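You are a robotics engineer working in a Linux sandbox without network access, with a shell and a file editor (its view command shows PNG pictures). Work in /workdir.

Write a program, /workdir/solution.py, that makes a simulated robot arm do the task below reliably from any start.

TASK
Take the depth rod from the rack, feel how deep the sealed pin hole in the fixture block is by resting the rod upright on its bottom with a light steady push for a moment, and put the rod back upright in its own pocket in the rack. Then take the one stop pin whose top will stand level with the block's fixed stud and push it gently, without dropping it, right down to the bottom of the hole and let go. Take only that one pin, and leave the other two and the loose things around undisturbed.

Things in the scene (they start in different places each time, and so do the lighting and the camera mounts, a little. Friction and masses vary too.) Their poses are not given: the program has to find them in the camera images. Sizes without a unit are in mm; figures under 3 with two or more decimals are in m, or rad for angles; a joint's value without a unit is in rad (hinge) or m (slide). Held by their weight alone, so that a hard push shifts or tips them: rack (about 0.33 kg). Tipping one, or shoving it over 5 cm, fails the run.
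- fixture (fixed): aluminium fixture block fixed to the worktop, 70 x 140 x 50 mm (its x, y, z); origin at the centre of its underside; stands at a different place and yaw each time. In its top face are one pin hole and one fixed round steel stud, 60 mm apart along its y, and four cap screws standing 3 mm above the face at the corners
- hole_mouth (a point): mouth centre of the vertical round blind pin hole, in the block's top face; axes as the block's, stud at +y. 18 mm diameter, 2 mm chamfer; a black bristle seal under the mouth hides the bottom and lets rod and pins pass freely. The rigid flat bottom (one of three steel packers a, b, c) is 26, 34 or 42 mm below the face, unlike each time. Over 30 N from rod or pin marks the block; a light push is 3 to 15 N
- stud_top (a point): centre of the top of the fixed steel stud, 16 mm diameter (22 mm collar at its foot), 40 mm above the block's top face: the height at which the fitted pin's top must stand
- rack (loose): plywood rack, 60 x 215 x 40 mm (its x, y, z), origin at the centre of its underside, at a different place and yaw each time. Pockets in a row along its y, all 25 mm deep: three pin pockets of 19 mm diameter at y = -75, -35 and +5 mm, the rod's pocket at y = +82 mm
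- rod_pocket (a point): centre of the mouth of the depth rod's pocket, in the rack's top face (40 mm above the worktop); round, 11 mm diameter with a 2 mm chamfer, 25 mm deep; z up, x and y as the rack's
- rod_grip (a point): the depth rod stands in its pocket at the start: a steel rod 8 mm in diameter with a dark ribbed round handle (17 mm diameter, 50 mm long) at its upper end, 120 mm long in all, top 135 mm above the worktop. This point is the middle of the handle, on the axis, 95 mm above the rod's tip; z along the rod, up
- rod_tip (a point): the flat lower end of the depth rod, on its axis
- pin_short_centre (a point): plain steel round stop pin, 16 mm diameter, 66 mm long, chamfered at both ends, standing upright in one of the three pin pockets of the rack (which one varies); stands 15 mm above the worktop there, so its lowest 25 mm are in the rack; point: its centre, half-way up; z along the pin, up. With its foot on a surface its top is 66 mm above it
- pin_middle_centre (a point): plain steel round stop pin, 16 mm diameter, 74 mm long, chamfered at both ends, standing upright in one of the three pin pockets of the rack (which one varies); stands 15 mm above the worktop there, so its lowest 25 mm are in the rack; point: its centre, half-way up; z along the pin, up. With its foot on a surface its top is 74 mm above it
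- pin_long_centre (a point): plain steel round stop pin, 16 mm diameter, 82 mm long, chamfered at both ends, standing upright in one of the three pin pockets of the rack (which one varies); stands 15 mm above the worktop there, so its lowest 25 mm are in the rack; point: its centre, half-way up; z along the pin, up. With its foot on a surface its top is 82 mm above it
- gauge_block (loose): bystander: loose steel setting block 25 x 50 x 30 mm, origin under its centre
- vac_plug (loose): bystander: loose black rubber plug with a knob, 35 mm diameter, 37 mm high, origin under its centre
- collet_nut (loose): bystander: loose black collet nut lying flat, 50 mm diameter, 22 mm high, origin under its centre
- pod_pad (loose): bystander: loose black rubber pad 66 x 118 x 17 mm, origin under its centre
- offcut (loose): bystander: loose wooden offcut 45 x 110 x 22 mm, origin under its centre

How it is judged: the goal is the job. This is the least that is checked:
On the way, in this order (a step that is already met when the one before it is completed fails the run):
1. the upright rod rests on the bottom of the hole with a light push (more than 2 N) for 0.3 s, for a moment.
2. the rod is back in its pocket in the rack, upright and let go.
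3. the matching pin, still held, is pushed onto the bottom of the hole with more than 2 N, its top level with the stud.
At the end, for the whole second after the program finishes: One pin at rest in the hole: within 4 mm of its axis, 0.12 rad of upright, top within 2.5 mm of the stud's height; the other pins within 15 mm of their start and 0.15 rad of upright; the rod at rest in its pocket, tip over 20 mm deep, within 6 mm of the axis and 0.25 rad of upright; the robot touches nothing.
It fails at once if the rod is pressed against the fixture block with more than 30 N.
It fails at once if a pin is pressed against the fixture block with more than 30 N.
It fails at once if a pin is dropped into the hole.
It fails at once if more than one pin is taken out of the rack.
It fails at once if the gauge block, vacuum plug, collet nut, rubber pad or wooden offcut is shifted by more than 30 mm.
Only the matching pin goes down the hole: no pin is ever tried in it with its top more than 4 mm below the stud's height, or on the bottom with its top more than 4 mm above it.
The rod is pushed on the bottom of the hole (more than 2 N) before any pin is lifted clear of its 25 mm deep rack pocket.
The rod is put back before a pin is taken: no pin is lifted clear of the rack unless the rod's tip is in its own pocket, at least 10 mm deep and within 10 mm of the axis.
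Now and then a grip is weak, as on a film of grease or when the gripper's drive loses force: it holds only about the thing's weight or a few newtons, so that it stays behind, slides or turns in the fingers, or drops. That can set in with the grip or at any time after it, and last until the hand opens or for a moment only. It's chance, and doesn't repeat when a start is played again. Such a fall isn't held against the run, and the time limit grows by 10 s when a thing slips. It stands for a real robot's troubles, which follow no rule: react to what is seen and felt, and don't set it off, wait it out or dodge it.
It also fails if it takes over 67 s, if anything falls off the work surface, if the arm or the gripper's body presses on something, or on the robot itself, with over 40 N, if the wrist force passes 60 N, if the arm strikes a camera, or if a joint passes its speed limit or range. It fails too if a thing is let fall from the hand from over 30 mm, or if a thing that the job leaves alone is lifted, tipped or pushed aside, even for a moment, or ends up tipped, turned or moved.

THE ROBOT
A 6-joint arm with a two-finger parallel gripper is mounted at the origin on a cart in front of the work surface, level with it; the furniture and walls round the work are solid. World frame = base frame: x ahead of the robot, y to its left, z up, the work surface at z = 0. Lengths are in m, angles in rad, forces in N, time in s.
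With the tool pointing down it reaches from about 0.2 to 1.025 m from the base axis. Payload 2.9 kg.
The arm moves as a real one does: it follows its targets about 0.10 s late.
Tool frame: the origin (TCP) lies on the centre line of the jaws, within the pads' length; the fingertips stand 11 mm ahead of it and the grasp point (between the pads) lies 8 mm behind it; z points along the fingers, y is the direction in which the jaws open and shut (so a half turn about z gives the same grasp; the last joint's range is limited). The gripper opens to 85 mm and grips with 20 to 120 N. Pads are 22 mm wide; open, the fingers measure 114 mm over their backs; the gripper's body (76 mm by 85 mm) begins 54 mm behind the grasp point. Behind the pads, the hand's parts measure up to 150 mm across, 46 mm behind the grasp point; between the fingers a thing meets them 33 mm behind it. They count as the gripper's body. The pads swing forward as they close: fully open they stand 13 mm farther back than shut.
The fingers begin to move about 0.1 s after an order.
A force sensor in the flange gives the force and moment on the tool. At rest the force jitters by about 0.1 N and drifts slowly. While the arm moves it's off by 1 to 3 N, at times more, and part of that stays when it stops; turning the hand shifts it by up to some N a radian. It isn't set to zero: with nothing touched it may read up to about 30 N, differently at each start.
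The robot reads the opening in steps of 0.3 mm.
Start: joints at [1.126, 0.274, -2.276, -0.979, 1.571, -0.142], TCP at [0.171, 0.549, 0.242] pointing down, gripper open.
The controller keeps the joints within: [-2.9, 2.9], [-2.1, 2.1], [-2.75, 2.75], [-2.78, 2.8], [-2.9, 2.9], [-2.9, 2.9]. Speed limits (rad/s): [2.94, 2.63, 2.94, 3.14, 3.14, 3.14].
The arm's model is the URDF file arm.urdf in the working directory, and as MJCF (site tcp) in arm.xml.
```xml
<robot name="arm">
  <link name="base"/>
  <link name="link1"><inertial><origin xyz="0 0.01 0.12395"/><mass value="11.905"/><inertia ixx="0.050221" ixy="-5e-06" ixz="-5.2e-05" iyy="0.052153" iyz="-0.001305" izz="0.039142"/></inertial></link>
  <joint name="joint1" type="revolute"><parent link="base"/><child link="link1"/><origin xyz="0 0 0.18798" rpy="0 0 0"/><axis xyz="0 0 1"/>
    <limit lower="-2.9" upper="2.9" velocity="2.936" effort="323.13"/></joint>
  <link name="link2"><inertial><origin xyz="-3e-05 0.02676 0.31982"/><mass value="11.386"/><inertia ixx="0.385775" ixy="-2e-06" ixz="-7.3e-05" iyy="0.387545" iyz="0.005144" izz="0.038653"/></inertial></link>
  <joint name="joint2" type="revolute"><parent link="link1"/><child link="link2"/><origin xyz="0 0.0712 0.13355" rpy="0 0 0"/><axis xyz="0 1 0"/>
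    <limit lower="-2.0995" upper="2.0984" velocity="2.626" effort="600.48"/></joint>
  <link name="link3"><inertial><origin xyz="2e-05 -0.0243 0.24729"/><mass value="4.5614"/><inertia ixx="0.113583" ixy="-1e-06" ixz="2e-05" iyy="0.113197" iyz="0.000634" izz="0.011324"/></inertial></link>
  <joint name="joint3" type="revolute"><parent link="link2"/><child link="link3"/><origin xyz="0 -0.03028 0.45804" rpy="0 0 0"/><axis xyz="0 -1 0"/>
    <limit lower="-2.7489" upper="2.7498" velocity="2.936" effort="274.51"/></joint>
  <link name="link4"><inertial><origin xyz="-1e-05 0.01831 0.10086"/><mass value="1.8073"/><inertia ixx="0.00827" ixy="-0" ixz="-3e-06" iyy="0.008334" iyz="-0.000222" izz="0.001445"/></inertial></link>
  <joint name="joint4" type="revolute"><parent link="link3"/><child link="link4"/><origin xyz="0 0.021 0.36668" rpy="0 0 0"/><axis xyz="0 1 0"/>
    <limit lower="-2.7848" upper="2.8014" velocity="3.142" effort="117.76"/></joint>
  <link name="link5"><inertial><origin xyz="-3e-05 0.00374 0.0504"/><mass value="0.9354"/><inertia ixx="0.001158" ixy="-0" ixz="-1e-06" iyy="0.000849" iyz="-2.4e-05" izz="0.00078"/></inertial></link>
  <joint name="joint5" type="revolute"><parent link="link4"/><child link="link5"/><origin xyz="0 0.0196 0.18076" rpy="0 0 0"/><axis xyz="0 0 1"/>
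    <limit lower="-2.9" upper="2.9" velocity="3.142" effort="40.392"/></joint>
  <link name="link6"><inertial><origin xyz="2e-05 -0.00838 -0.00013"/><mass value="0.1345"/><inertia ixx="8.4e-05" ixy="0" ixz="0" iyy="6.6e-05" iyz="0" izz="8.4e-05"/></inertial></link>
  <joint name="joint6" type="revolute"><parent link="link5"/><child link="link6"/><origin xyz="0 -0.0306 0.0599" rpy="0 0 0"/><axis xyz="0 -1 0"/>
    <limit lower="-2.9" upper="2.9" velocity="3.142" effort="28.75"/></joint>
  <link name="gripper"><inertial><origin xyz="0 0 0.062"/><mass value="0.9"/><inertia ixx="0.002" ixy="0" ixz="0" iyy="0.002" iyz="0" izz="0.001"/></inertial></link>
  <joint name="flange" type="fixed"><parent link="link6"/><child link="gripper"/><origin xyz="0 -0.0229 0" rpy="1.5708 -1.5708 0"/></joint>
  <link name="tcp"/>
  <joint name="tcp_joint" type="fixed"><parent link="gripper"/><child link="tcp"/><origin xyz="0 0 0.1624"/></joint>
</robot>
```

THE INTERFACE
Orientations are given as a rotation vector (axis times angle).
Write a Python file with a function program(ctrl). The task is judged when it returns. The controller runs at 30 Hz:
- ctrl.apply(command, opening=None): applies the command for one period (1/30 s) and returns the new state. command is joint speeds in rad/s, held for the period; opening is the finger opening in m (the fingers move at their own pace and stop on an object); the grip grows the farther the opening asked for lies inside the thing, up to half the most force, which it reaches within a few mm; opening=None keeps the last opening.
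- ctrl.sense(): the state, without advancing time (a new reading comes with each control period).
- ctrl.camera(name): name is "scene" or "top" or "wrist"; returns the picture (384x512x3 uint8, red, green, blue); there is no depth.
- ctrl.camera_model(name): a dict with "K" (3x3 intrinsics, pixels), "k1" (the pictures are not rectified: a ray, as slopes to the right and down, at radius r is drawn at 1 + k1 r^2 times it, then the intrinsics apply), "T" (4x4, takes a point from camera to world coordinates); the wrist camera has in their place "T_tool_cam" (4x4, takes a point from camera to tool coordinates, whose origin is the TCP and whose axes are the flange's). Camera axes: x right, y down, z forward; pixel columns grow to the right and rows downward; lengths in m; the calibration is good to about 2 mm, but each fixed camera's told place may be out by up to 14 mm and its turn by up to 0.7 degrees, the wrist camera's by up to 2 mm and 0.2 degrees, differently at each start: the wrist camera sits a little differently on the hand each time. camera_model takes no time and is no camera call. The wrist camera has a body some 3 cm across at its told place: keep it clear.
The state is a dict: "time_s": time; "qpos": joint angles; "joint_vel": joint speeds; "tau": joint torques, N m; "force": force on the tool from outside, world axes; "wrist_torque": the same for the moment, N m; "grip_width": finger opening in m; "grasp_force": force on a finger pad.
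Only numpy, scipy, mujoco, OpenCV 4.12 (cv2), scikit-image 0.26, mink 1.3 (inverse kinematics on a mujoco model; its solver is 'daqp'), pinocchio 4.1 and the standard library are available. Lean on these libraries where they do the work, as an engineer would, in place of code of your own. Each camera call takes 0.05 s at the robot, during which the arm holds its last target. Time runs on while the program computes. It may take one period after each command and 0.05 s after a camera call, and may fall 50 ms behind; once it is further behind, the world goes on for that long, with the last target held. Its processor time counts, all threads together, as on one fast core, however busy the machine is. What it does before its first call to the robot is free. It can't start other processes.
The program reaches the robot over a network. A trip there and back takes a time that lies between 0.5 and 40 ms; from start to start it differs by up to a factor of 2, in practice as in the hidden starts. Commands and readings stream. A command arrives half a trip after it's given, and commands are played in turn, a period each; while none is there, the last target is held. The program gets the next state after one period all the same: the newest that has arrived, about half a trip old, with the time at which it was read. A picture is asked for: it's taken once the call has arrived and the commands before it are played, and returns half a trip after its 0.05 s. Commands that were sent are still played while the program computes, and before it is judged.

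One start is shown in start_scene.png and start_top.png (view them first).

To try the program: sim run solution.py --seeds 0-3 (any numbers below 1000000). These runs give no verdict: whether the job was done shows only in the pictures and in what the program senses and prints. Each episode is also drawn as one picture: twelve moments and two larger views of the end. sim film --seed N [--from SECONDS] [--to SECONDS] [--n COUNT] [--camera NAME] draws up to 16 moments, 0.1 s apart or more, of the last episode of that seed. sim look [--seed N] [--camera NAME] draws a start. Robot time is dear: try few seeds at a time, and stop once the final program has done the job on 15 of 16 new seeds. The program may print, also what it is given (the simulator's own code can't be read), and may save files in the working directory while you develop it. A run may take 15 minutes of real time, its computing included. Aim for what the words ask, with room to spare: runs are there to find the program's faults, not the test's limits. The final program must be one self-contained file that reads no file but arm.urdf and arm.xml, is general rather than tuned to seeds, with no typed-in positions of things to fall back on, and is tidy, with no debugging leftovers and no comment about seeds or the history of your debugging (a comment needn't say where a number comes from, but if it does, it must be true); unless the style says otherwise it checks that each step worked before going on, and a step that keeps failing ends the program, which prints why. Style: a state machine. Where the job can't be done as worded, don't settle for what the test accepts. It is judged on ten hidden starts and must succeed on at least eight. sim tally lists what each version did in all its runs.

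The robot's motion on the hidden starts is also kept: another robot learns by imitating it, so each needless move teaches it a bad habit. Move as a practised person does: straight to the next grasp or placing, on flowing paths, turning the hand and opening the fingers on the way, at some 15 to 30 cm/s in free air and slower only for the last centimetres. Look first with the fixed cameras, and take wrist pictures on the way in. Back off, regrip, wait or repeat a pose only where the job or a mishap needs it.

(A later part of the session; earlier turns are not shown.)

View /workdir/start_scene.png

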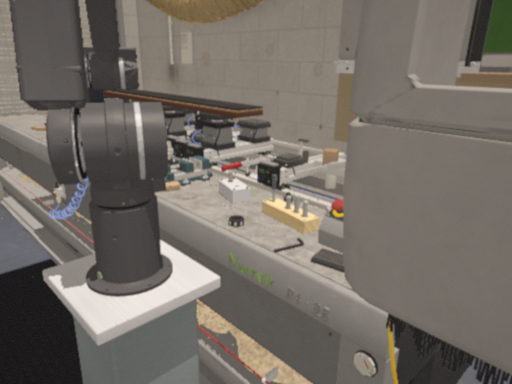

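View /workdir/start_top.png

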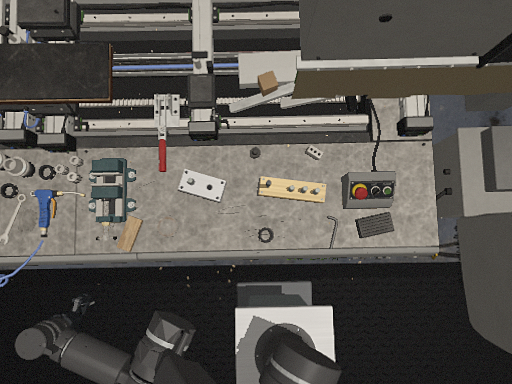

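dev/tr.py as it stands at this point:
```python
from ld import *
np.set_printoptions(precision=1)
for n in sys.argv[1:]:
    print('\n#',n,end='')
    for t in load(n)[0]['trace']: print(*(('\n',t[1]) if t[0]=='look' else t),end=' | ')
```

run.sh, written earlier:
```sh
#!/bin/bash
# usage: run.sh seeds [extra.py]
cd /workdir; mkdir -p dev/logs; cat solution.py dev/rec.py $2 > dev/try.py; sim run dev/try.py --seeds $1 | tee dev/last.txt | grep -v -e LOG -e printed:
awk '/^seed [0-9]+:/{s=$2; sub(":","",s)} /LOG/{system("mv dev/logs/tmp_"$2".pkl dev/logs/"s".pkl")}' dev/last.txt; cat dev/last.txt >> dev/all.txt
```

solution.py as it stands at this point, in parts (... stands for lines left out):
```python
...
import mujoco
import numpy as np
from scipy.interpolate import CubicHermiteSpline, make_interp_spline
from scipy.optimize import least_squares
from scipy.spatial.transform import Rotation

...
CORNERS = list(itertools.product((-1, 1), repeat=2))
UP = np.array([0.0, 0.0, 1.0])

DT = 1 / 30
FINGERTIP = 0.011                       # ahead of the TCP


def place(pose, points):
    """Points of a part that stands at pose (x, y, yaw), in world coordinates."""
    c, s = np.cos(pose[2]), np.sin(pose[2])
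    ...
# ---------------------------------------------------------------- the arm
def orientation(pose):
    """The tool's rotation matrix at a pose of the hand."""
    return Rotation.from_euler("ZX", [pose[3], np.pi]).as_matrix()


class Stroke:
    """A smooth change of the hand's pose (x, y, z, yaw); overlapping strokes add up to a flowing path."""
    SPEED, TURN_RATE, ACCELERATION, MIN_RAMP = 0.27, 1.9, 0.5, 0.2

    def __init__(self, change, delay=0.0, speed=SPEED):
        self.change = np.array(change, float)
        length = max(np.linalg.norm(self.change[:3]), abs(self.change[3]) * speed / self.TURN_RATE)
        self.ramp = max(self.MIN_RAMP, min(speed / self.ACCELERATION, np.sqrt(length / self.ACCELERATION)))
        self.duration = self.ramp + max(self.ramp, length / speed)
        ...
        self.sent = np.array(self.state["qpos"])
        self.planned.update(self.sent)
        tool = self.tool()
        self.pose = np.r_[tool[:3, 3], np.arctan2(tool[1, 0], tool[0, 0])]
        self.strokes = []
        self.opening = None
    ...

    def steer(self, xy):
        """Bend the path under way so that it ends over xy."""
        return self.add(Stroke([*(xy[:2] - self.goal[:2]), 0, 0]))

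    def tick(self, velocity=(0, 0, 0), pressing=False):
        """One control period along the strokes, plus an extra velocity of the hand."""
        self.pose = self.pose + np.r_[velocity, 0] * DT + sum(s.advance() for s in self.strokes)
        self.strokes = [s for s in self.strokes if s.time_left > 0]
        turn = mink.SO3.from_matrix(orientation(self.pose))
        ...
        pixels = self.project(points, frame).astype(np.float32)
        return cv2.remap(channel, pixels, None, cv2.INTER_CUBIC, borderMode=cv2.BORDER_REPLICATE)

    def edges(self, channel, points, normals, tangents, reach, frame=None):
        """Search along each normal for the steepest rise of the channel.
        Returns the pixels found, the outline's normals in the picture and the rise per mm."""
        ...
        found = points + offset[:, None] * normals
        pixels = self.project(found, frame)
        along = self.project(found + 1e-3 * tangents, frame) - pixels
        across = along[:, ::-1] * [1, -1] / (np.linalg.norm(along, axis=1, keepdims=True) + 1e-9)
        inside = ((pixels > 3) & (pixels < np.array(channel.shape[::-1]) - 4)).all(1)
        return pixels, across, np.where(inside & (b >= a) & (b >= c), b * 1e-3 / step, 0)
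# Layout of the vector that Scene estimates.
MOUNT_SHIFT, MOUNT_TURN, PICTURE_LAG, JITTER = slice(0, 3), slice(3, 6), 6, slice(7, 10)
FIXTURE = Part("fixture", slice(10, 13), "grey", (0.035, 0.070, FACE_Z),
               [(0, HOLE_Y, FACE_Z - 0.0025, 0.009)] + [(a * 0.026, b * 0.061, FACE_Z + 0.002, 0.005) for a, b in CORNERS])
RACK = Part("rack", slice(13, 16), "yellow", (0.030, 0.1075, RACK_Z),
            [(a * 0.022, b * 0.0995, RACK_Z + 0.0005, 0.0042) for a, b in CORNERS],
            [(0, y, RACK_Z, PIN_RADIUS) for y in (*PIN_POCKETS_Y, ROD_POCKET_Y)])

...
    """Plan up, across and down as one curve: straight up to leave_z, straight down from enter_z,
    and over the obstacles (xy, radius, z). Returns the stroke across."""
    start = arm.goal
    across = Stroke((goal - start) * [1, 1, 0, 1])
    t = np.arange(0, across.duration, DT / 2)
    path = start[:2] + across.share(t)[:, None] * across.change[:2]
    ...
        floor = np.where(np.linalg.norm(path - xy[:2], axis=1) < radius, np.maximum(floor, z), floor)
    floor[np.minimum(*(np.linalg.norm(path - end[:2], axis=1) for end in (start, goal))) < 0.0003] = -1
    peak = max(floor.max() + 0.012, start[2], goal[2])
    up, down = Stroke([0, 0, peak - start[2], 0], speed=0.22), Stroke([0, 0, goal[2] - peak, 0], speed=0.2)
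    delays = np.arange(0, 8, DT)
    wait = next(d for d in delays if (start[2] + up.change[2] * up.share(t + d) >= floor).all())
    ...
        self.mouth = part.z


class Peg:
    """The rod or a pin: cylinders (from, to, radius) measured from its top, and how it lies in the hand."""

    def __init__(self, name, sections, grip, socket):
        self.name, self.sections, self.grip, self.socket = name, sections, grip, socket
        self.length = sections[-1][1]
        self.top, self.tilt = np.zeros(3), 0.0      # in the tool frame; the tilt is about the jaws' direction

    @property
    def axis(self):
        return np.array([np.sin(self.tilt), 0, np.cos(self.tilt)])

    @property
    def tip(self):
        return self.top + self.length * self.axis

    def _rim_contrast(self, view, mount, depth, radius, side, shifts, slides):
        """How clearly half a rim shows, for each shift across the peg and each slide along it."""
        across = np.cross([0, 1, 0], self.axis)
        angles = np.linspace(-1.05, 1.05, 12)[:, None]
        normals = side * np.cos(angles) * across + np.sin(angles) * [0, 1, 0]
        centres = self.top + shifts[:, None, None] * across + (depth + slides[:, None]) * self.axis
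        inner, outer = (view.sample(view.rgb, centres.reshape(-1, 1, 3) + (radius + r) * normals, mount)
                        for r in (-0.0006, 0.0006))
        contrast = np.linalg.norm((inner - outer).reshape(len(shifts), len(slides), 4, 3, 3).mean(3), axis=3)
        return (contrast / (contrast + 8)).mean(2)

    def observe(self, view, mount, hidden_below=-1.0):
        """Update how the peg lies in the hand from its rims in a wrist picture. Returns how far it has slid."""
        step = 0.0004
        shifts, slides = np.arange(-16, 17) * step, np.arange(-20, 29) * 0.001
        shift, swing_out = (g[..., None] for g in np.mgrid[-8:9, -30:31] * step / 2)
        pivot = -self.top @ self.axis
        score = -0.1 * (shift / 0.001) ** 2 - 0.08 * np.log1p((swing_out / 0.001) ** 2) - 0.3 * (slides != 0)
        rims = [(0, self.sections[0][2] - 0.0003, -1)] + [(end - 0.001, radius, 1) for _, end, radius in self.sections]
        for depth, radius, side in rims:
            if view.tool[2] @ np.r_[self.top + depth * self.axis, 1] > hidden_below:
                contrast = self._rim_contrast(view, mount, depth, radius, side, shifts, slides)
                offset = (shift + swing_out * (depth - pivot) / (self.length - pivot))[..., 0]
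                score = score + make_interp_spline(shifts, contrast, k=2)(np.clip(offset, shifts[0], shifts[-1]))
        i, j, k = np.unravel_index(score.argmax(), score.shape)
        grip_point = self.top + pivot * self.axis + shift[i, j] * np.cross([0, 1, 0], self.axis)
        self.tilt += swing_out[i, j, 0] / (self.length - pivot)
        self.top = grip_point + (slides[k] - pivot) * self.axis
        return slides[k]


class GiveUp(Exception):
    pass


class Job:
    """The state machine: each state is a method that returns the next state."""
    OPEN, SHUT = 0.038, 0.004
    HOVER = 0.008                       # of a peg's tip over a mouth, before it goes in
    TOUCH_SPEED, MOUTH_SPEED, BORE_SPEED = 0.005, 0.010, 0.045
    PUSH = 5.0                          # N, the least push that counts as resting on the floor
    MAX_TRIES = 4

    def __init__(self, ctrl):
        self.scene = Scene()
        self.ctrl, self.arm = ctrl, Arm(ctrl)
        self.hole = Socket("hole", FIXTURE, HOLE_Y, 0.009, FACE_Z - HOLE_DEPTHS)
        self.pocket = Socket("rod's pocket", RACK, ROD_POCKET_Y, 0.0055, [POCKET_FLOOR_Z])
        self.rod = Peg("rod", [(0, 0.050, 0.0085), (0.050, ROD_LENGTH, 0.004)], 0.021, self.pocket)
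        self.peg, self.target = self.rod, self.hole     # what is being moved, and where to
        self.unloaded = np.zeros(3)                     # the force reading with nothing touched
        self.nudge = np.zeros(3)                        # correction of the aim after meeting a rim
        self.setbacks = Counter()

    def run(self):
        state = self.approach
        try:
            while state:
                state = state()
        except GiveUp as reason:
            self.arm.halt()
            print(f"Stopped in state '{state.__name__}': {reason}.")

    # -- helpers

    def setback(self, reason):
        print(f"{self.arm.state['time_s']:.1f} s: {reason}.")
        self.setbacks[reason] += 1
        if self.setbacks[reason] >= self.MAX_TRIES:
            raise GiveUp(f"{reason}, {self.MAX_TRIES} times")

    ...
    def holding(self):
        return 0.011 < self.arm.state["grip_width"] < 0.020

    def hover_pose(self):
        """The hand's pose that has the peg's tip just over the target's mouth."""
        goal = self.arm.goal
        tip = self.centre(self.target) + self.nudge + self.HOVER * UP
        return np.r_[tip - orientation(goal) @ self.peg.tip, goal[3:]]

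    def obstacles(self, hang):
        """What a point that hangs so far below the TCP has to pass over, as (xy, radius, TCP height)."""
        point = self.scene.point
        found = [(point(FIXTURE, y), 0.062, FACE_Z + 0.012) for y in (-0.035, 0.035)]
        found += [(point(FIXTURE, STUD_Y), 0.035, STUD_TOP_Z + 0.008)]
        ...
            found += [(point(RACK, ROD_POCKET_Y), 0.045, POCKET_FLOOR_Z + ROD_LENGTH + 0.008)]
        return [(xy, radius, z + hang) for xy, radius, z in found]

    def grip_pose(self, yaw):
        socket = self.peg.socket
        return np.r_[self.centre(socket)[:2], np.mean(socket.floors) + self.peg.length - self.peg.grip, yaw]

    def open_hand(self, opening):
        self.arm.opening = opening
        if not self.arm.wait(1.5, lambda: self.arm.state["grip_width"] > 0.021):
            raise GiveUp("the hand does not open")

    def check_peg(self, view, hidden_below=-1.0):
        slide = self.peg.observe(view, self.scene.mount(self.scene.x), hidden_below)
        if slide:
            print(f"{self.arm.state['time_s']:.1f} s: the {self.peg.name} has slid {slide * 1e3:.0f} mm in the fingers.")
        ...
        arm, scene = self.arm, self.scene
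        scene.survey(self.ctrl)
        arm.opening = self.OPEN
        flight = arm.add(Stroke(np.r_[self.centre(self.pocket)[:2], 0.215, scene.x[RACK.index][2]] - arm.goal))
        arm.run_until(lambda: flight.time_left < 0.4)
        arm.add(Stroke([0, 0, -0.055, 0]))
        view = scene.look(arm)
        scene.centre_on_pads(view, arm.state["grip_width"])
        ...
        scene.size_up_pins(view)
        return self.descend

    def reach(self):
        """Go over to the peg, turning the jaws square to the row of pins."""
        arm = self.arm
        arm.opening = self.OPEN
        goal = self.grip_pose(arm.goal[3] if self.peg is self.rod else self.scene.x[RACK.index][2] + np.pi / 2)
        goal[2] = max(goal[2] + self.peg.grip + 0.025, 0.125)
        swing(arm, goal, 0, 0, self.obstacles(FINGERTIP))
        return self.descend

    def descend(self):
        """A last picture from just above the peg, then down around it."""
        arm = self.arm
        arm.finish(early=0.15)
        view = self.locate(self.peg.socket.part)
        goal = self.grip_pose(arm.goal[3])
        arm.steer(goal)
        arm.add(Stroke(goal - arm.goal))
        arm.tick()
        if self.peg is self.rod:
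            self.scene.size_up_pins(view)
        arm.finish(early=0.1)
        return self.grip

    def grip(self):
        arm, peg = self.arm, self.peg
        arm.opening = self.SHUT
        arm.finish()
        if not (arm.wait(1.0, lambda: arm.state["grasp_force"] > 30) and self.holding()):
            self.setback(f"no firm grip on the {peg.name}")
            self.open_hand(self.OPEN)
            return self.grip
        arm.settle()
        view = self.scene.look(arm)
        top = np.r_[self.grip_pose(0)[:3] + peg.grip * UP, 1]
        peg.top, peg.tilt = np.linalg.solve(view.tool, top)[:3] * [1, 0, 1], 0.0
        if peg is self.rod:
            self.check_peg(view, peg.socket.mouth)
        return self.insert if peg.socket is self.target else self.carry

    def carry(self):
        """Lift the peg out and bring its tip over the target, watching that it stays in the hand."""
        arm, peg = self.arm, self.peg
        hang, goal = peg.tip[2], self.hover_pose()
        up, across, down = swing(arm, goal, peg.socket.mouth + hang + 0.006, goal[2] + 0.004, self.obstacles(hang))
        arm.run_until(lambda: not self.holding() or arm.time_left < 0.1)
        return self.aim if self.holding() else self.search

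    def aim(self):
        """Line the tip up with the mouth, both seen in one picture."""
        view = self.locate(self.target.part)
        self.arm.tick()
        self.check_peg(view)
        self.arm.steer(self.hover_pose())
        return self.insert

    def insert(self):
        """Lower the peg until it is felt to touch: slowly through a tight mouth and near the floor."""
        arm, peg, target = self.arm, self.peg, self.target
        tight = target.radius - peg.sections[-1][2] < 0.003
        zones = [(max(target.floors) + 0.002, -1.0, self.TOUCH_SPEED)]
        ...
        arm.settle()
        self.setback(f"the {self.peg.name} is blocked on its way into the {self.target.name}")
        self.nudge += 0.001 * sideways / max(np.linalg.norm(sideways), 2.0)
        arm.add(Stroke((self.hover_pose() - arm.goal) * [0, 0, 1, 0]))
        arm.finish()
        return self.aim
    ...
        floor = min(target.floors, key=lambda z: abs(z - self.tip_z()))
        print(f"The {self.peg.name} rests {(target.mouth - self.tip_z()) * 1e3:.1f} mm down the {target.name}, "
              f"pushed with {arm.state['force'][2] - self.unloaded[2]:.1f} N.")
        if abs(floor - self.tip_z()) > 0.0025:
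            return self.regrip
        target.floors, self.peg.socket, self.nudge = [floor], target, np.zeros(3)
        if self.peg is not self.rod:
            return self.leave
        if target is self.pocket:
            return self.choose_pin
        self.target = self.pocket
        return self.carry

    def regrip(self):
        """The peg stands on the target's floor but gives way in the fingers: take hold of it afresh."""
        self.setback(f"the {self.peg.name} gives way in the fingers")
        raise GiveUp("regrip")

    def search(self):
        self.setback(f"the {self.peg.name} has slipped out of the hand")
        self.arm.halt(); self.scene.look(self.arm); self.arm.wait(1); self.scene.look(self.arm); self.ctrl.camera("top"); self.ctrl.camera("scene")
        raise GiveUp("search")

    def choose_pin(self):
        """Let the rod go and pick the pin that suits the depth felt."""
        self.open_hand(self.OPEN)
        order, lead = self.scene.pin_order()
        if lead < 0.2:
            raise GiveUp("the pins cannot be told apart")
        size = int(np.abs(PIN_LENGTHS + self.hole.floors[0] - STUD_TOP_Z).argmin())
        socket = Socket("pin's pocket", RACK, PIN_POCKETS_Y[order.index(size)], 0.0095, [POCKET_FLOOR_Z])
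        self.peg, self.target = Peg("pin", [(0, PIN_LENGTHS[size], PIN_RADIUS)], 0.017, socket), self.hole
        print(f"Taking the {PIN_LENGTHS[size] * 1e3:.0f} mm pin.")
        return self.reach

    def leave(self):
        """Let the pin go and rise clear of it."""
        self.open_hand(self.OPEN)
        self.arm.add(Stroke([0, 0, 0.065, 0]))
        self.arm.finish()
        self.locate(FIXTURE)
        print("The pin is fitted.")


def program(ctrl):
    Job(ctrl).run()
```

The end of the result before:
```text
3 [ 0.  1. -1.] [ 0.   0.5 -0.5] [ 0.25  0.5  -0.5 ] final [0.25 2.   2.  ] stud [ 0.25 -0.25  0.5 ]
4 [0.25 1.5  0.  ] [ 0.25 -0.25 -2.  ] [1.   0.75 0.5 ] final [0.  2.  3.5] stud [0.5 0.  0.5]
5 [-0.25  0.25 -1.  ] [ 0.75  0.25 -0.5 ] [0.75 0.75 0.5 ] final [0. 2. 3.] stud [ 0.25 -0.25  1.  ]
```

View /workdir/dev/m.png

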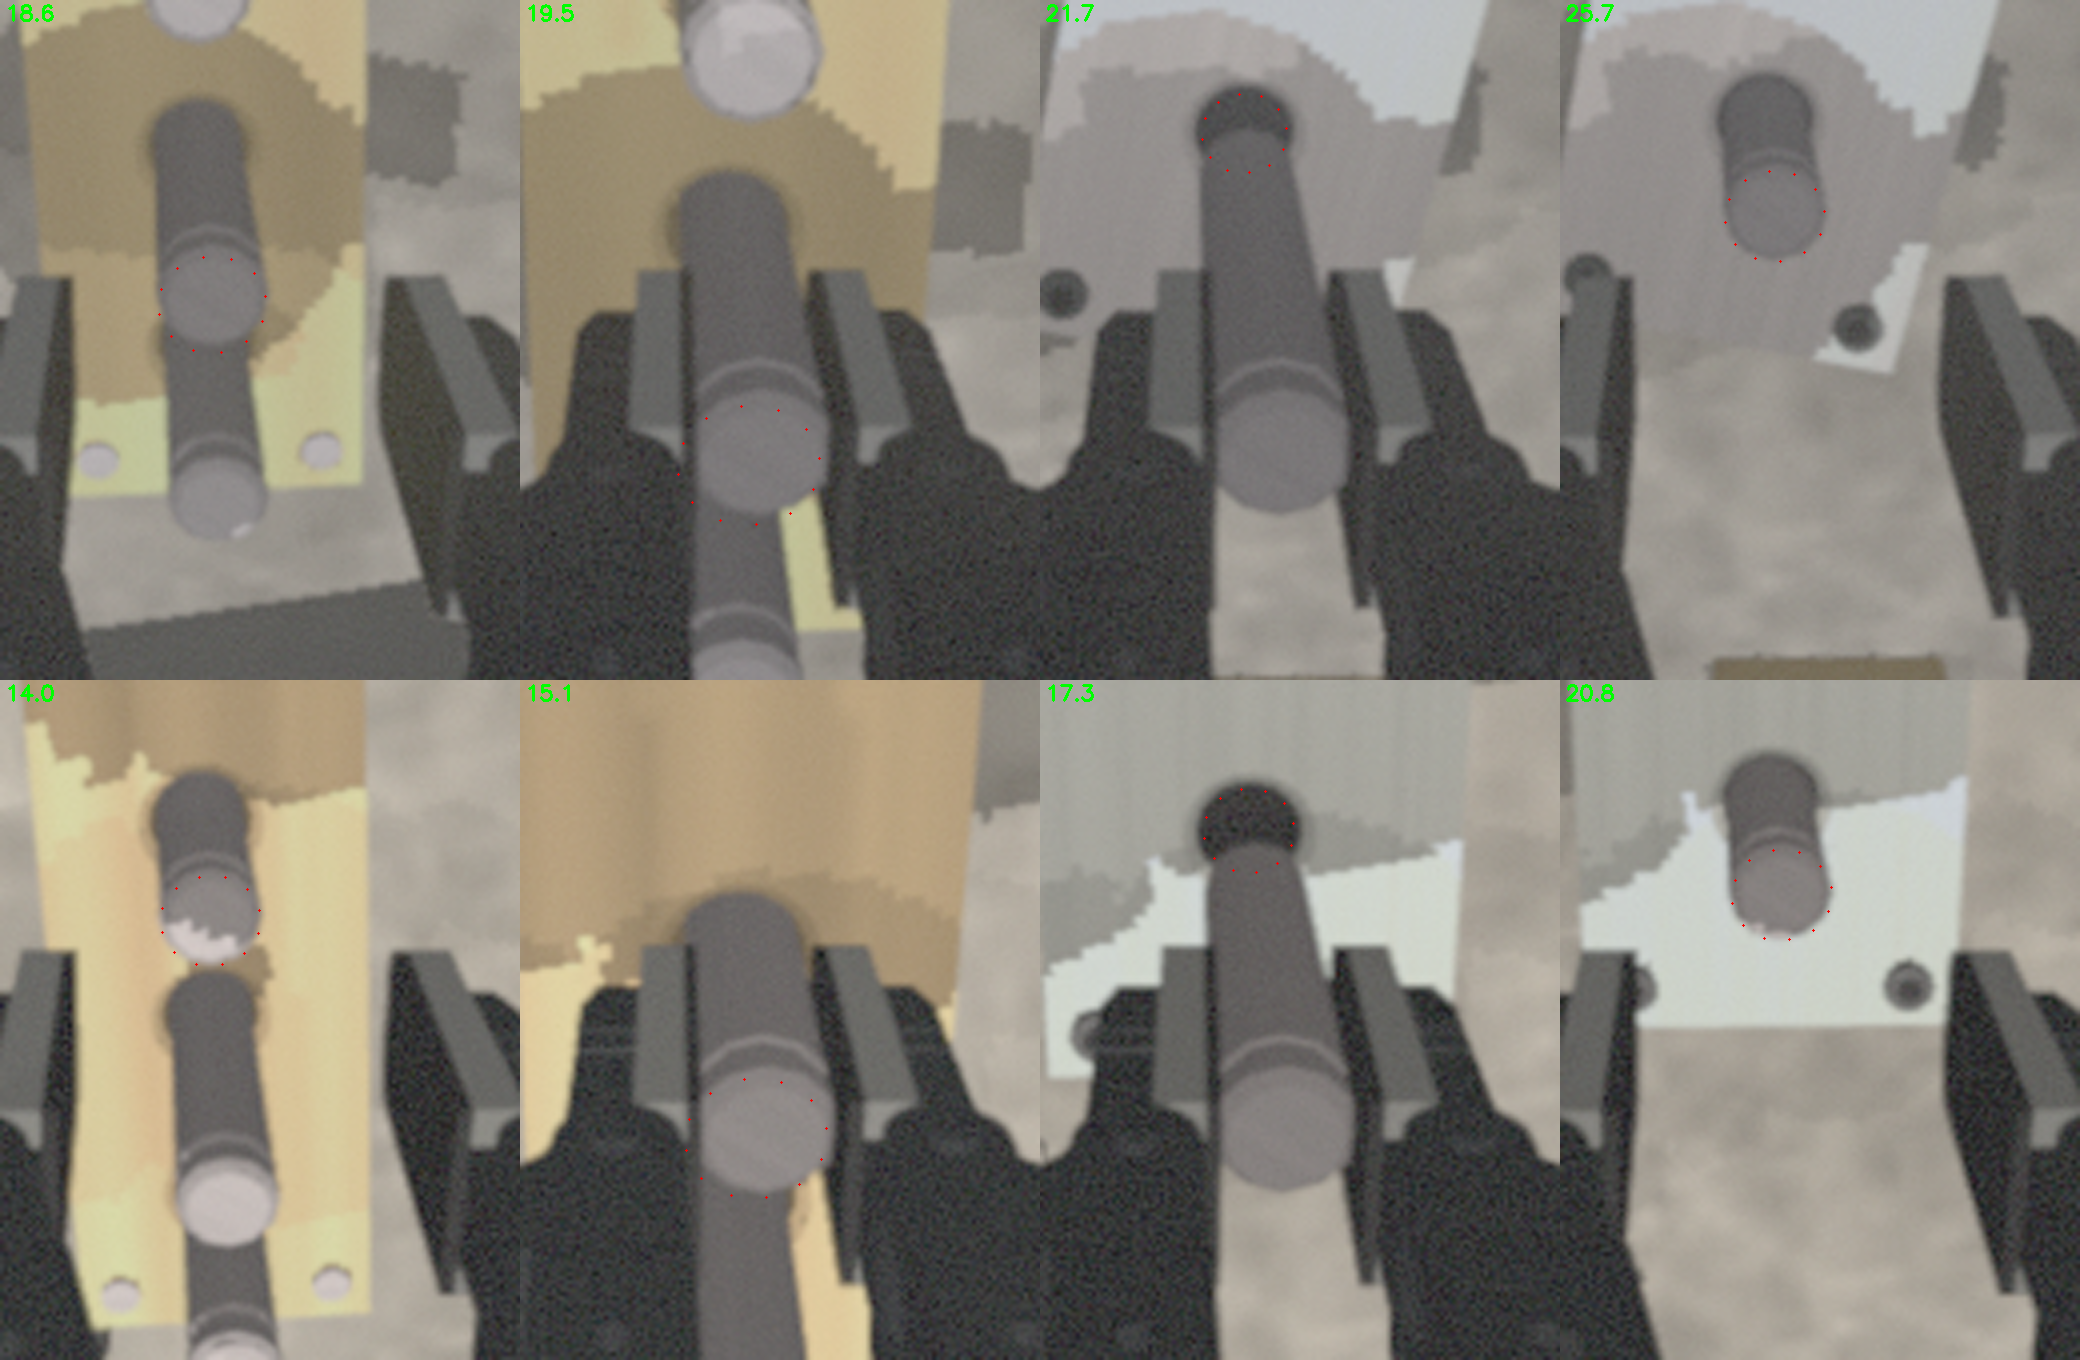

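```bash
cd /workdir; python - <<'E'
s=open('solution.py').read()
def rep(a,b):
    global s
    assert a in s,a
    s=s.replace(a,b)
def between(a,b,new):
    global s
    i=s.index(a); j=s.index(b,i); s=s[:i]+new+s[j:]
rep("[(0, HOLE_Y, FACE_Z - 0.0025, 0.009)] + [(a * 0.026, b * 0.061, FACE_Z + 0.002, 0.005) for a, b in CORNERS])","[(0, HOLE_Y, FACE_Z - 0.0024, 0.0087)]\n               + [(a * 0.026, b * 0.061, FACE_Z + 0.0013, 0.0049) for a, b in CORNERS])")
rep("b * 0.0995, RACK_Z + 0.0005, 0.0042","b * 0.099, RACK_Z + 0.0007, 0.0041")
# pitch as a fifth pose coordinate
rep('Rotation.from_euler("ZX", [pose[3], np.pi])','Rotation.from_euler("ZXY", [pose[3], np.pi, pose[4]])')
rep("(x, y, z, yaw); overlapping","(x, y, z, yaw, pitch); overlapping")
rep("abs(self.change[3]) * speed / self.TURN_RATE","np.abs(self.change[3:] / self.TURN_RATES).max() * speed")
rep("SPEED, TURN_RATE, ACCELERATION, MIN_RAMP = 0.27, 1.9, 0.5, 0.2","SPEED, TURN_RATES, ACCELERATION, MIN_RAMP = 0.27, (1.9, 0.8), 0.5, 0.2")
rep("np.arctan2(tool[1, 0], tool[0, 0])]","np.arctan2(tool[1, 0], tool[0, 0]), 0]")
rep("self.goal[:2]), 0, 0]))","self.goal[:2]), 0, 0, 0]))")
rep("np.r_[velocity, 0]","np.r_[velocity, 0, 0]")
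rep("(goal - start) * [1, 1, 0, 1]","(goal - start) * (1 - RISE)")
rep("Stroke([0, 0, peak - start[2], 0], speed=0.22), Stroke([0, 0, goal[2] - peak, 0], speed=0.2)","Stroke((peak - start[2]) * RISE, speed=0.22), Stroke((goal[2] - peak) * RISE, speed=0.2)")
rep("DT = 1 / 30\n","DT = 1 / 30\nRISE = np.array([0.0, 0, 1, 0, 0])      # straight up, as a change of the hand's pose\n")
rep("""np.r_[self.centre(self.pocket)[:2], 0.215, scene.x[RACK.index][2]]""","""np.r_[self.centre(self.pocket)[:2], 0.215, scene.x[RACK.index][2], 0]""")
rep("Stroke([0, 0, -0.055, 0])","Stroke(-0.055 * RISE)"); rep("* [0, 0, 1, 0]","* RISE")
between("class Peg:","class GiveUp",'''class Peg:
    """The rod or a pin: cylinders (from, to, radius) measured from its top."""
    TOP_RADIUS = 0.0074                 # of the flat inside the chamfer

    def __init__(self, name, length, sections, grip, socket):
        self.name, self.length, self.sections = name, length, sections
        self.grip = grip                            # how far below its top the TCP goes
        self.socket = socket                        # where it stands, or last stood
        self.lean = np.zeros((2, 3))                # standing: offsets of tip and top from the socket's axis
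        self.floor = socket.floors[0]               # standing: height of its tip
        self.top, self.tilt = np.zeros(3), 0.0      # held: in the tool frame, tilted about the jaws' direction

    @property
    def axis(self):
        return np.array([np.sin(self.tilt), 0, np.cos(self.tilt)])

    @property
    def tip(self):
        return self.top + self.length * self.axis

    def _rim_match(self, view, mount, depth, radius, side, shifts, slides):
        """From 0 to 1, how well half a rim lies on an edge, for each shift across the peg and slide along it."""
        across = np.cross([0, 1, 0], self.axis)
        angles = np.linspace(-1.05, 1.05, 12)[:, None]
        normals = side * np.cos(angles) * across + np.sin(angles) * [0, 1, 0]
        centres = self.top + shifts[:, None, None] * across + (depth + slides[:, None]) * self.axis
        step = view.step(centres.reshape(-1, 1, 3) + radius * normals, 0.0005 * normals, mount)
        contrast = np.linalg.norm(step.reshape(len(shifts), len(slides), 4, 3, 3).mean(3), axis=3)
        return np.square(contrast / (maximum_filter1d(contrast, 11, axis=0) + 1.5)).mean(2)

    def observe(self, view, mount, hidden_below, doubt):
        """Update how the peg lies in the hand from the rims seen in a wrist picture. Returns how far
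        it has slid, which has to explain the picture better than no slide by the margin doubt."""
        shifts, slides = np.arange(-16, 17) * 0.0004, np.arange(-20, 29) * 0.001
        shift, swing_out = (g[..., None] for g in np.mgrid[-12:13, -30:31] * 0.0002)
        pivot = -self.top @ self.axis
        score = -0.1 * (shift / 0.001) ** 2 - 0.12 * np.log1p((swing_out / 0.001) ** 2) - doubt * (slides != 0)
        rims = [(0, self.TOP_RADIUS, side) for side in (-1, 1)] + [(end, r, 1) for _, end, r in self.sections]
        for depth, radius, side in rims:
            if view.tool[2] @ np.r_[self.top + depth * self.axis, 1] > hidden_below:
                match = self._rim_match(view, mount, depth, radius, side, shifts, slides)
                offset = (shift + swing_out * (depth - pivot) / (self.length - pivot))[..., 0]
                score = score + make_interp_spline(shifts, match, k=2)(np.clip(offset, shifts[0], shifts[-1]))
        i, j, k = np.unravel_index(score.argmax(), score.shape)
        grip_point = self.top + pivot * self.axis + shift[i, j] * np.cross([0, 1, 0], self.axis)
        self.tilt += swing_out[i, j, 0] / (self.length - pivot)
        self.top = grip_point + (slides[k] - pivot) * self.axis
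        return slides[k]

    def outline_match(self, view, tops, axes, visible_length, blur=0.001):
        """From 0 to 1, how well the view shows the peg's outline, for each guess of its top and axis."""
        sight = unit(tops - view.frame[:3, 3])
        sideways = unit(np.cross(axes, sight))
        rim = ring(18)[:, :2] @ np.stack([sideways, np.cross(axes, sideways)], 1)
        points, normals = [tops[:, None] + self.TOP_RADIUS * rim], [rim]
        for (begin, end, radius), side in itertools.product(self.sections, (-1, 1)):
            depths = np.linspace(begin + 0.004, min(end, visible_length) - 0.002, 9)[:, None]
            normals.append(np.repeat(side * sideways[:, None], 9, 1))
            points.append(tops[:, None] + depths * axes[:, None] + radius * normals[-1])
        step = view.step(np.hstack(points), blur * np.hstack(normals))
        contrast = np.linalg.norm(step.reshape(len(tops), -1, 3, 3).mean(2), axis=2)
        return (contrast / (contrast + 15)).mean(1)

    def find_in(self, view, socket, centre):
        """The best fit of the peg standing or leaning in a socket: (match, floor, lean)."""
        play = socket.radius - self.sections[-1][2] + 0.0005
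        offsets = np.vstack([np.zeros(3), 0.5 * play * ring(6), play * ring(12)])
        fits = []
        for floor in socket.floors:
            sunk = socket.mouth - 0.002 - floor
            reach = play * (2 * self.length / sunk - 1)
            tops = np.mgrid[-reach:reach:0.0015, -reach:reach:0.0015, 0:1].reshape(3, -1).T
            leans = np.stack([-tops * play / reach, tops], 1)[np.linalg.norm(tops, axis=1) < reach]
            for _ in range(2):
                slant = leans[:, 1] - leans[:, 0]
                slant[:, 2] = np.sqrt(self.length ** 2 - np.square(slant).sum(1))
                match = self.outline_match(view, np.r_[centre[:2], floor] + leans[:, 0] + slant,
                                           -slant / self.length, self.length - sunk)
                best = np.argsort(-match)[:20]
                fits.append((match[best[0]], floor, leans[best[0]]))
                leans = np.array([[tip, top] for top in leans[best, 1] for tip in offsets])
        return max(fits, key=lambda fit: fit[0])


''')
rep("from scipy.optimize","from scipy.ndimage import maximum_filter1d\nfrom scipy.optimize")
rep("    def edges(self",'''    def step(self, points, offsets, frame=None):
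        """The change of colour across each of a 2-D array of points."""
        return self.sample(self.rgb, points + offsets, frame) - self.sample(self.rgb, points - offsets, frame)

    def edges(self''')
rep("def place(pose",'''def unit(vectors):
    return vectors / (np.linalg.norm(vectors, axis=-1, keepdims=True) + 1e-12)


def place(pose''')
rep("along[:, ::-1] * [1, -1] / (np.linalg.norm(along, axis=1, keepdims=True) + 1e-9)","unit(along[:, ::-1] * [1, -1])")
rep('Peg("rod", [(0, 0.050, 0.0085), (0.050, ROD_LENGTH, 0.004)]','Peg("rod", ROD_LENGTH, [(0, 0.046, 0.0085), (0.060, ROD_LENGTH, 0.004)]')
rep('''        self.peg, self.target = Peg("pin", [(0, PIN_LENGTHS[size], PIN_RADIUS)], 0.017, socket), self.hole
        print(f"Taking the {PIN_LENGTHS[size] * 1e3:.0f} mm pin.")''','''        length = PIN_LENGTHS[size]
        self.peg, self.target = Peg("pin", length, [(0, length - 0.0015, PIN_RADIUS)], 0.017, socket), self.hole
        print(f"Taking the {length * 1e3:.0f} mm pin.")''')
rep("HOVER = 0.008 ","HOVER = 0.012 ")
between("    def hover_pose","    def obstacles",'''    def hover_pose(self):
        """The hand's pose that has the peg upright, its tip just over the target's mouth."""
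        pose = self.arm.goal
        if abs(pose[4] + self.peg.tilt) > 0.04:
            pose[4] = -self.peg.tilt
        pose[:3] = self.centre(self.target) + self.nudge + self.HOVER * UP - orientation(pose) @ self.peg.tip
        return pose

''')
between("    def grip_pose","    def open_hand",'''    def standing(self):
        """Top and downward axis of the peg where it stands."""
        peg = self.peg
        slant = peg.lean[1] - peg.lean[0]
        slant[2] = np.sqrt(peg.length ** 2 - slant @ slant)
        return np.r_[self.centre(peg.socket)[:2], peg.floor] + peg.lean[0] + slant, -slant / peg.length

    def grip_pose(self, yaw):
        top, axis = self.standing()
        return np.r_[top + self.peg.grip * axis, yaw, 0]

''')
rep("def check_peg(self, view, hidden_below=-1.0):","def check_peg(self, view, hidden_below=-1.0, doubt=0.45):"); rep("self.scene.x), hidden_below)","self.scene.x), hidden_below, doubt)")
between("    def reach","    def carry",'''    def reach(self):
        """Go over to the peg, turning the jaws square to the row of pins, or the way that the rod leans."""
        arm, peg = self.arm, self.peg
        arm.opening = self.OPEN
        yaw = arm.goal[3]
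        if peg is not self.rod:
            yaw = self.scene.x[RACK.index][2] + np.pi / 2
        elif np.linalg.norm(peg.lean[1]) > 0.005:
            yaw = np.arctan2(peg.lean[1, 1], peg.lean[1, 0]) % np.pi - np.pi / 2
        goal = self.grip_pose(yaw)
        goal[2] = max(goal[2] + peg.grip + 0.025, 0.125)
        swing(arm, goal, 0, 0, self.obstacles(FINGERTIP))
        return self.descend

    def descend(self):
        """A last picture from just above the peg, then down around it."""
        arm = self.arm
        arm.finish(early=0.15)
        view = self.locate(self.peg.socket.part)
        goal = self.grip_pose(arm.goal[3])
        arm.steer(goal)
        arm.add(Stroke(goal - arm.goal))
        arm.tick()
        if self.peg.socket is self.pocket and not self.setbacks:
            self.scene.size_up_pins(view)
        arm.finish(early=0.1)
        return self.grip

    def grip(self):
        """Close on the peg, the jaws centred on its socket so that they stand it up, and see how it lies."""
        arm, peg = self.arm, self.peg
        jaws = orientation(arm.goal)[:, 1]
        off_centre = jaws @ (self.centre(peg.socket) - arm.goal[:3])
        if abs(off_centre) > 0.001:
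            arm.add(Stroke(np.r_[off_centre * jaws, 0, 0], delay=arm.time_left, speed=0.05))
            arm.finish(early=0.1)
        arm.opening = self.SHUT
        arm.finish()
        if not (arm.wait(1.0, lambda: arm.state["grasp_force"] > self.FIRM) and self.holding()):
            self.setback(f"no firm grip on the {peg.name}")
            return self.reopen if self.holding() else self.search
        arm.settle()
        view = self.scene.look(arm)
        top, axis = self.standing()
        peg.top = (top - view.tool[:3, 3]) @ view.tool[:3, :3] * [1, 0, 1]
        peg.tilt = np.arctan2(*(axis @ view.tool[:3, :3])[::2])
        self.check_peg(view, peg.socket.mouth, doubt=9 if len(peg.socket.floors) == 1 else 0.2)
        return self.insert if peg.socket is self.target else self.carry

    def reopen(self):
        """Let go of the standing peg and bring the fingers to where they should hold it."""
        arm = self.arm
        self.open_hand(0.026)
        arm.add(Stroke(self.grip_pose(arm.goal[3]) - arm.goal))
        arm.finish()
        return self.grip

''')
rep("    MAX_TRIES","    FIRM = 30.0                         # N, the least force on a pad in a good grip\n    SEEN = 0.42                         # the least outline match of a peg that is really there\n    MAX_TRIES")
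between("        if abs(floor - self.tip_z()) > 0.0025:","    def choose_pin",'''        if abs(floor - self.tip_z()) > 0.0025:
            if target is self.pocket:       # the pocket's known floor shows that the depth felt can't be trusted
                self.hole.floors = list(FACE_Z - HOLE_DEPTHS)
            return self.regrip
        target.floors, self.nudge = [floor], np.zeros(3)
        self.peg.socket, self.peg.floor, self.peg.lean = target, floor, np.zeros((2, 3))
        if self.peg is not self.rod:
            return self.leave
        if target is self.pocket:
            return self.choose_pin
        self.target = self.pocket
        return self.carry

    def regrip(self):
        """The peg has shifted in the fingers: if it stands on the target's floor, take hold of it afresh."""
        peg, target = self.peg, self.target
        if self.tip_z() > max(target.floors) + 0.008:
            return self.back_off
        self.arm.settle()
        self.setback(f"the {peg.name} gives way in the fingers")
        peg.socket, peg.lean = target, np.zeros((2, 3))
        peg.floor = min(target.floors, key=lambda z: abs(z - self.tip_z()))
        if len(self.hole.floors) > 1:
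            self.target = self.hole
        return self.reopen

    def search(self):
        """The hand is empty: look whether the peg stands where it came from or where it was going."""
        arm, peg = self.arm, self.peg
        arm.opening = self.OPEN
        arm.halt()
        self.setback(f"the {peg.name} is not in the hand")
        socket = min((peg.socket, self.target), key=lambda s: np.linalg.norm((self.centre(s) - arm.position)[:2]))
        height = max(max(socket.floors) + peg.length + 0.03, 0.125)
        swing(arm, np.r_[self.centre(socket)[:2], height, arm.goal[3], 0], height - 0.012, 0, self.obstacles(FINGERTIP))
        arm.finish()
        match, floor, lean = peg.find_in(self.locate(socket.part), socket, self.centre(socket))
        if match < self.SEEN:
            raise GiveUp(f"the {peg.name} has fallen")
        peg.socket, peg.floor, peg.lean = socket, floor, lean
        return self.reach

''')
between("        self.arm.add(Stroke([0, 0, 0.065","        print(\"The pin is fitted",'''        self.arm.add(Stroke(0.065 * RISE))
        self.arm.finish()
        match, _, _ = self.peg.find_in(self.locate(FIXTURE), self.hole, self.centre(self.hole))
        if match < self.SEEN:
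            raise GiveUp("the pin is not seen standing in the hole")
''')
open('solution.py','w').write(s)
E
cat >> dev/rec.py <<'E'
_wrap(Peg,'find_in',lambda s,r,*a:print('   find_in',round(r[0],2),r[1],(r[2][:,:2]*1e3).round(1).ravel()))
E
sed -i 's/^    finally:/    finally:\n        r.camera("top"); r.camera("scene")/' dev/rec.py
dev/run.sh 6-13; python dev/tr.py 6 7 8 9 10 11 12 13| tr -s ' ' | grep -o -e '^#.*' -e 'peg [^|]*' -e 'refine [a-z]* False'
```

```text
seed 6: ran (24.52 s, 0.05 s of it while the program computed)
  peaks (forces smoothed over 0.04 s; joint_speed as a share of its limit): {'wrist_N': 11.95, 'joint_speed': 0.72}
    The rod rests 34.1 mm down the hole, pushed with 11.8 N.
    The rod rests 25.1 mm down the rod's pocket, pushed with 11.4 N.
       order (1, 2, 0) 1.59
    Taking the 74 mm pin.
    The pin rests 34.0 mm down the hole, pushed with 6.4 N.
       find_in 0.77 0.016 [-0.8 -1.3  0.6  0.6]
    The pin is fitted.
seed 7: ran (23.77 s)
  peaks (forces smoothed over 0.04 s; joint_speed as a share of its limit): {'wrist_N': 21.32, 'joint_speed': 0.69}
    The rod rests 25.8 mm down the hole, pushed with 11.0 N.
    The rod rests 25.2 mm down the rod's pocket, pushed with 11.4 N.
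       order (1, 0, 2) 1.76
    Taking the 66 mm pin.
    The pin rests 23.5 mm down the hole, pushed with 15.4 N.
    19.4 s: the pin gives way in the fingers.
    The pin rests 26.1 mm down the hole, pushed with 16.6 N.
       find_in 0.61 0.024000000000000004 [-0.  -1.5  0.8  0.8]
    The pin is fitted.
seed 8: ran (24.77 s)
  peaks (forces smoothed over 0.04 s; joint_speed as a share of its limit): {'wrist_N': 9.57, 'joint_speed': 0.68}
    The rod rests 34.0 mm down the hole, pushed with 9.9 N.
    The rod rests 25.2 mm down the rod's pocket, pushed with 9.8 N.
       order (2, 1, 0) 1.42
    Taking the 74 mm pin.
    The pin rests 33.9 mm down the hole, pushed with 9.4 N.
       find_in 0.76 0.016 [-0.  -1.5  0.6  2.1]
    The pin is fitted.
seed 9: ran (24.63 s, 0.05 s of it while the program computed)
  peaks (forces smoothed over 0.04 s; joint_speed as a share of its limit): {'wrist_N': 10.18, 'joint_speed': 0.66}
    10.5 s: the rod has slid 3 mm in the fingers.
    The rod rests 41.0 mm down the hole, pushed with 10.7 N.
    The rod rests 24.3 mm down the rod's pocket, pushed with 9.8 N.
       order (0, 1, 2) 1.46
    Taking the 82 mm pin.
    The pin rests 41.9 mm down the hole, pushed with 10.4 N.
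       find_in 0.75 0.008 [ 0.7 -1.3 -0.1  1.4]
    The pin is fitted.
seed 10: ran (23.02 s)
  peaks (forces smoothed over 0.04 s; joint_speed as a share of its limit): {'wrist_N': 21.79, 'joint_speed': 0.69}
    The rod rests 25.8 mm down the hole, pushed with 11.3 N.
    The rod rests 25.1 mm down the rod's pocket, pushed with 11.1 N.
       order (2, 0, 1) 1.66
    Taking the 66 mm pin.
    The pin rests 25.9 mm down the hole, pushed with 21.6 N.
       find_in 0.84 0.024000000000000004 [-0.  -1.5  0.8  0.8]
    The pin is fitted.
seed 11: ran (22.22 s, 0.06 s of it while the program computed)
  peaks (forces smoothed over 0.04 s; joint_speed as a share of its limit): {'wrist_N': 11.47, 'joint_speed': 0.72}
    The rod rests 26.0 mm down the hole, pushed with 11.7 N.
    The rod rests 25.1 mm down the rod's pocket, pushed with 11.5 N.
       order (0, 1, 2) 0.83
    Taking the 66 mm pin.
    The pin rests 25.9 mm down the hole, pushed with 11.3 N.
       find_in 0.67 0.024000000000000004 [-1.3 -0.7  0.8 -0.7]
    The pin is fitted.
seed 12: ran (26.72 s, 0.06 s of it while the program computed)
  peaks (forces smoothed over 0.04 s; joint_speed as a share of its limit): {'wrist_N': 13.05, 'joint_speed': 0.66}
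    The rod rests 42.0 mm down the hole, pushed with 11.8 N.
    The rod rests 25.1 mm down the rod's pocket, pushed with 11.8 N.
       order (1, 0, 2) 1.55
    Taking the 82 mm pin.
    The pin rests 41.9 mm down the hole, pushed with 12.9 N.
       find_in 0.82 0.008 [ 0.7 -1.3 -0.1 -0.1]
    The pin is fitted.
seed 13: ran (26.03 s, 0.05 s of it while the program computed)
  peaks (forces smoothed over 0.04 s; joint_speed as a share of its limit): {'wrist_N': 11.8, 'joint_speed': 0.67}
    The rod rests 41.8 mm down the hole, pushed with 10.4 N.
    The rod rests 25.1 mm down the rod's pocket, pushed with 11.1 N.
       order (0, 1, 2) 1.93
    Taking the 82 mm pin.
    The pin rests 41.7 mm down the hole, pushed with 12.2 N.
       find_in 0.56 0.008 [-0.  -1.5 -0.1 -0.1]
    The pin is fitted.
seed 6 drawn, picture: /workdir/pics/film_17_6.png
seed 7 drawn, picture: /workdir/pics/film_17_7.png
seed 8 drawn, picture: /workdir/pics/film_17_8.png
seed 9 drawn, picture: /workdir/pics/film_17_9.png
seed 10 drawn, picture: /workdir/pics/film_17_10.png
seed 11 drawn, picture: /workdir/pics/film_17_11.png
seed 12 drawn, picture: /workdir/pics/film_17_12.png
seed 13 drawn, picture: /workdir/pics/film_17_13.png
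8 run
# 6
peg rod 0.0 [ 0.1 0. -20.9] [-0.2 0. 99.1] 
peg rod 0.0 [ 0.1 0. -20.9] [-0.2 0. 99.1] 
peg rod 0.0 [ 0.1 0. -20.9] [-1. 0. 99.1] 
peg rod 0.0 [ 0.1 0. -20.9] [-1. 0. 99.1] 
peg pin 0.0 [ 1.7 0. -16.4] [ 1.3 0. 57.6] 
peg pin 0.0 [ 1.6 0. -16.4] [ 0.1 0. 57.6] 
# 7
peg rod 0.0 [ 0.2 0. -20.9] [-0.4 0. 99.1] 
peg rod 0.0 [ 0.2 0. -20.9] [-0.4 0. 99.1] 
peg rod 0.0 [ 0.3 0. -20.9] [-0.8 0. 99.1] 
peg rod 0.0 [ 0.3 0. -20.9] [-0.8 0. 99.1] 
peg pin 0.0 [ 1.7 0. -16.1] [ 0.7 0. 49.9] 
peg pin 0.0 [ 3. 0. -16.1] [ 0.7 0. 49.9] 
peg pin 0.0 [ 1.2 0. -16.6] [ 0.1 0. 49.4] 
# 8
peg rod 0.0 [ 0.3 0. -20.8] [-0.7 0. 99.2] 
peg rod 0.0 [ 0.4 0. -20.8] [-0.1 0. 99.2] 
peg rod 0.0 [ 0.5 0. -20.8] [-0.5 0. 99.2] 
peg rod 0.0 [ 0.5 0. -20.8] [-0.3 0. 99.2] 
peg pin 0.0 [ 1.6 0. -16.6] [ 1.3 0. 57.4] 
peg pin 0.0 [ 1. 0. -16.6] [-1.1 0. 57.3] 
# 9
peg rod 0.0 [ 0.2 0. -20.9] [-0.6 0. 99.1] 
peg rod 0.0 [ 1.1 0. -20.9] [-0.4 0. 99.1] 
peg rod 0.003 [ 0.8 0. -17.9] [ -1.5 0. 102.1] 
peg rod 0.0 [ 0.7 0. -17.9] [ -0.9 0. 102.1] 
peg pin 0.0 [ 1.4 0. -16.4] [ 1.2 0. 65.6] 
peg pin 0.0 [ 1.5 0. -16.4] [-0.2 0. 65.6] 
# 10
peg rod 0.0 [ 0.3 0. -21. ] [-0.2 0. 99. ] 
peg rod 0.0 [ 0.5 0. -21. ] [-0.2 0. 99. ] 
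peg rod 0.0 [ 0.5 0. -21. ] [-1. 0. 99.] 
peg rod 0.0 [ 0.4 0. -21. ] [-0.8 0. 99. ] 
peg pin 0.0 [ 1.1 0. -16.1] [ 0.9 0. 49.9] 
peg pin 0.0 [ 1.2 0. -16.1] [-0.3 0. 49.9] 
# 11
refine fixture False
peg rod 0.0 [ 0.1 0. -20.7] [-0.5 0. 99.3] 
peg rod 0.0 [ 0.2 0. -20.7] [-0.7 0. 99.3] 
peg rod 0.0 [ 0.1 0. -20.7] [-1.5 0. 99.2] 
peg rod 0.0 [ 0. 0. -20.7] [-1.1 0. 99.3] 
peg pin 0.0 [ 0.7 0. -16.1] [ 0.5 0. 49.9] 
peg pin 0.0 [ 1.3 0. -16.1] [ 0.3 0. 49.9] 
# 12
peg rod 0.0 [ 0.2 0. -20.9] [-0.2 0. 99.1] 
peg rod 0.0 [ 0.2 0. -20.9] [-0.2 0. 99.1] 
peg rod 0.0 [ 0.1 0. -20.9] [-1. 0. 99.1] 
peg rod 0.0 [ 0.2 0. -20.9] [-0.6 0. 99.1] 
peg pin 0.0 [ 1.7 0. -16.3] [ 1.2 0. 65.7] 
peg pin 0.0 [ 1.5 0. -16.3] [ 0. 0. 65.7] 
# 13
peg rod 0.0 [ -0.4 0. -20.8] [-0.5 0. 99.2] 
peg rod 0.0 [ -0.2 0. -20.8] [-0.5 0. 99.2] 
peg rod 0.0 [ -0.3 0. -20.8] [-0.9 0. 99.2] 
peg rod 0.0 [ -0.3 0. -20.8] [-1.1 0. 99.2] 
peg pin 0.0 [ 1.2 0. -16.8] [ 0.7 0. 65.2] 
peg pin 0.0 [ 1.2 0. -16.8] [-0.3 0. 65.1]
```

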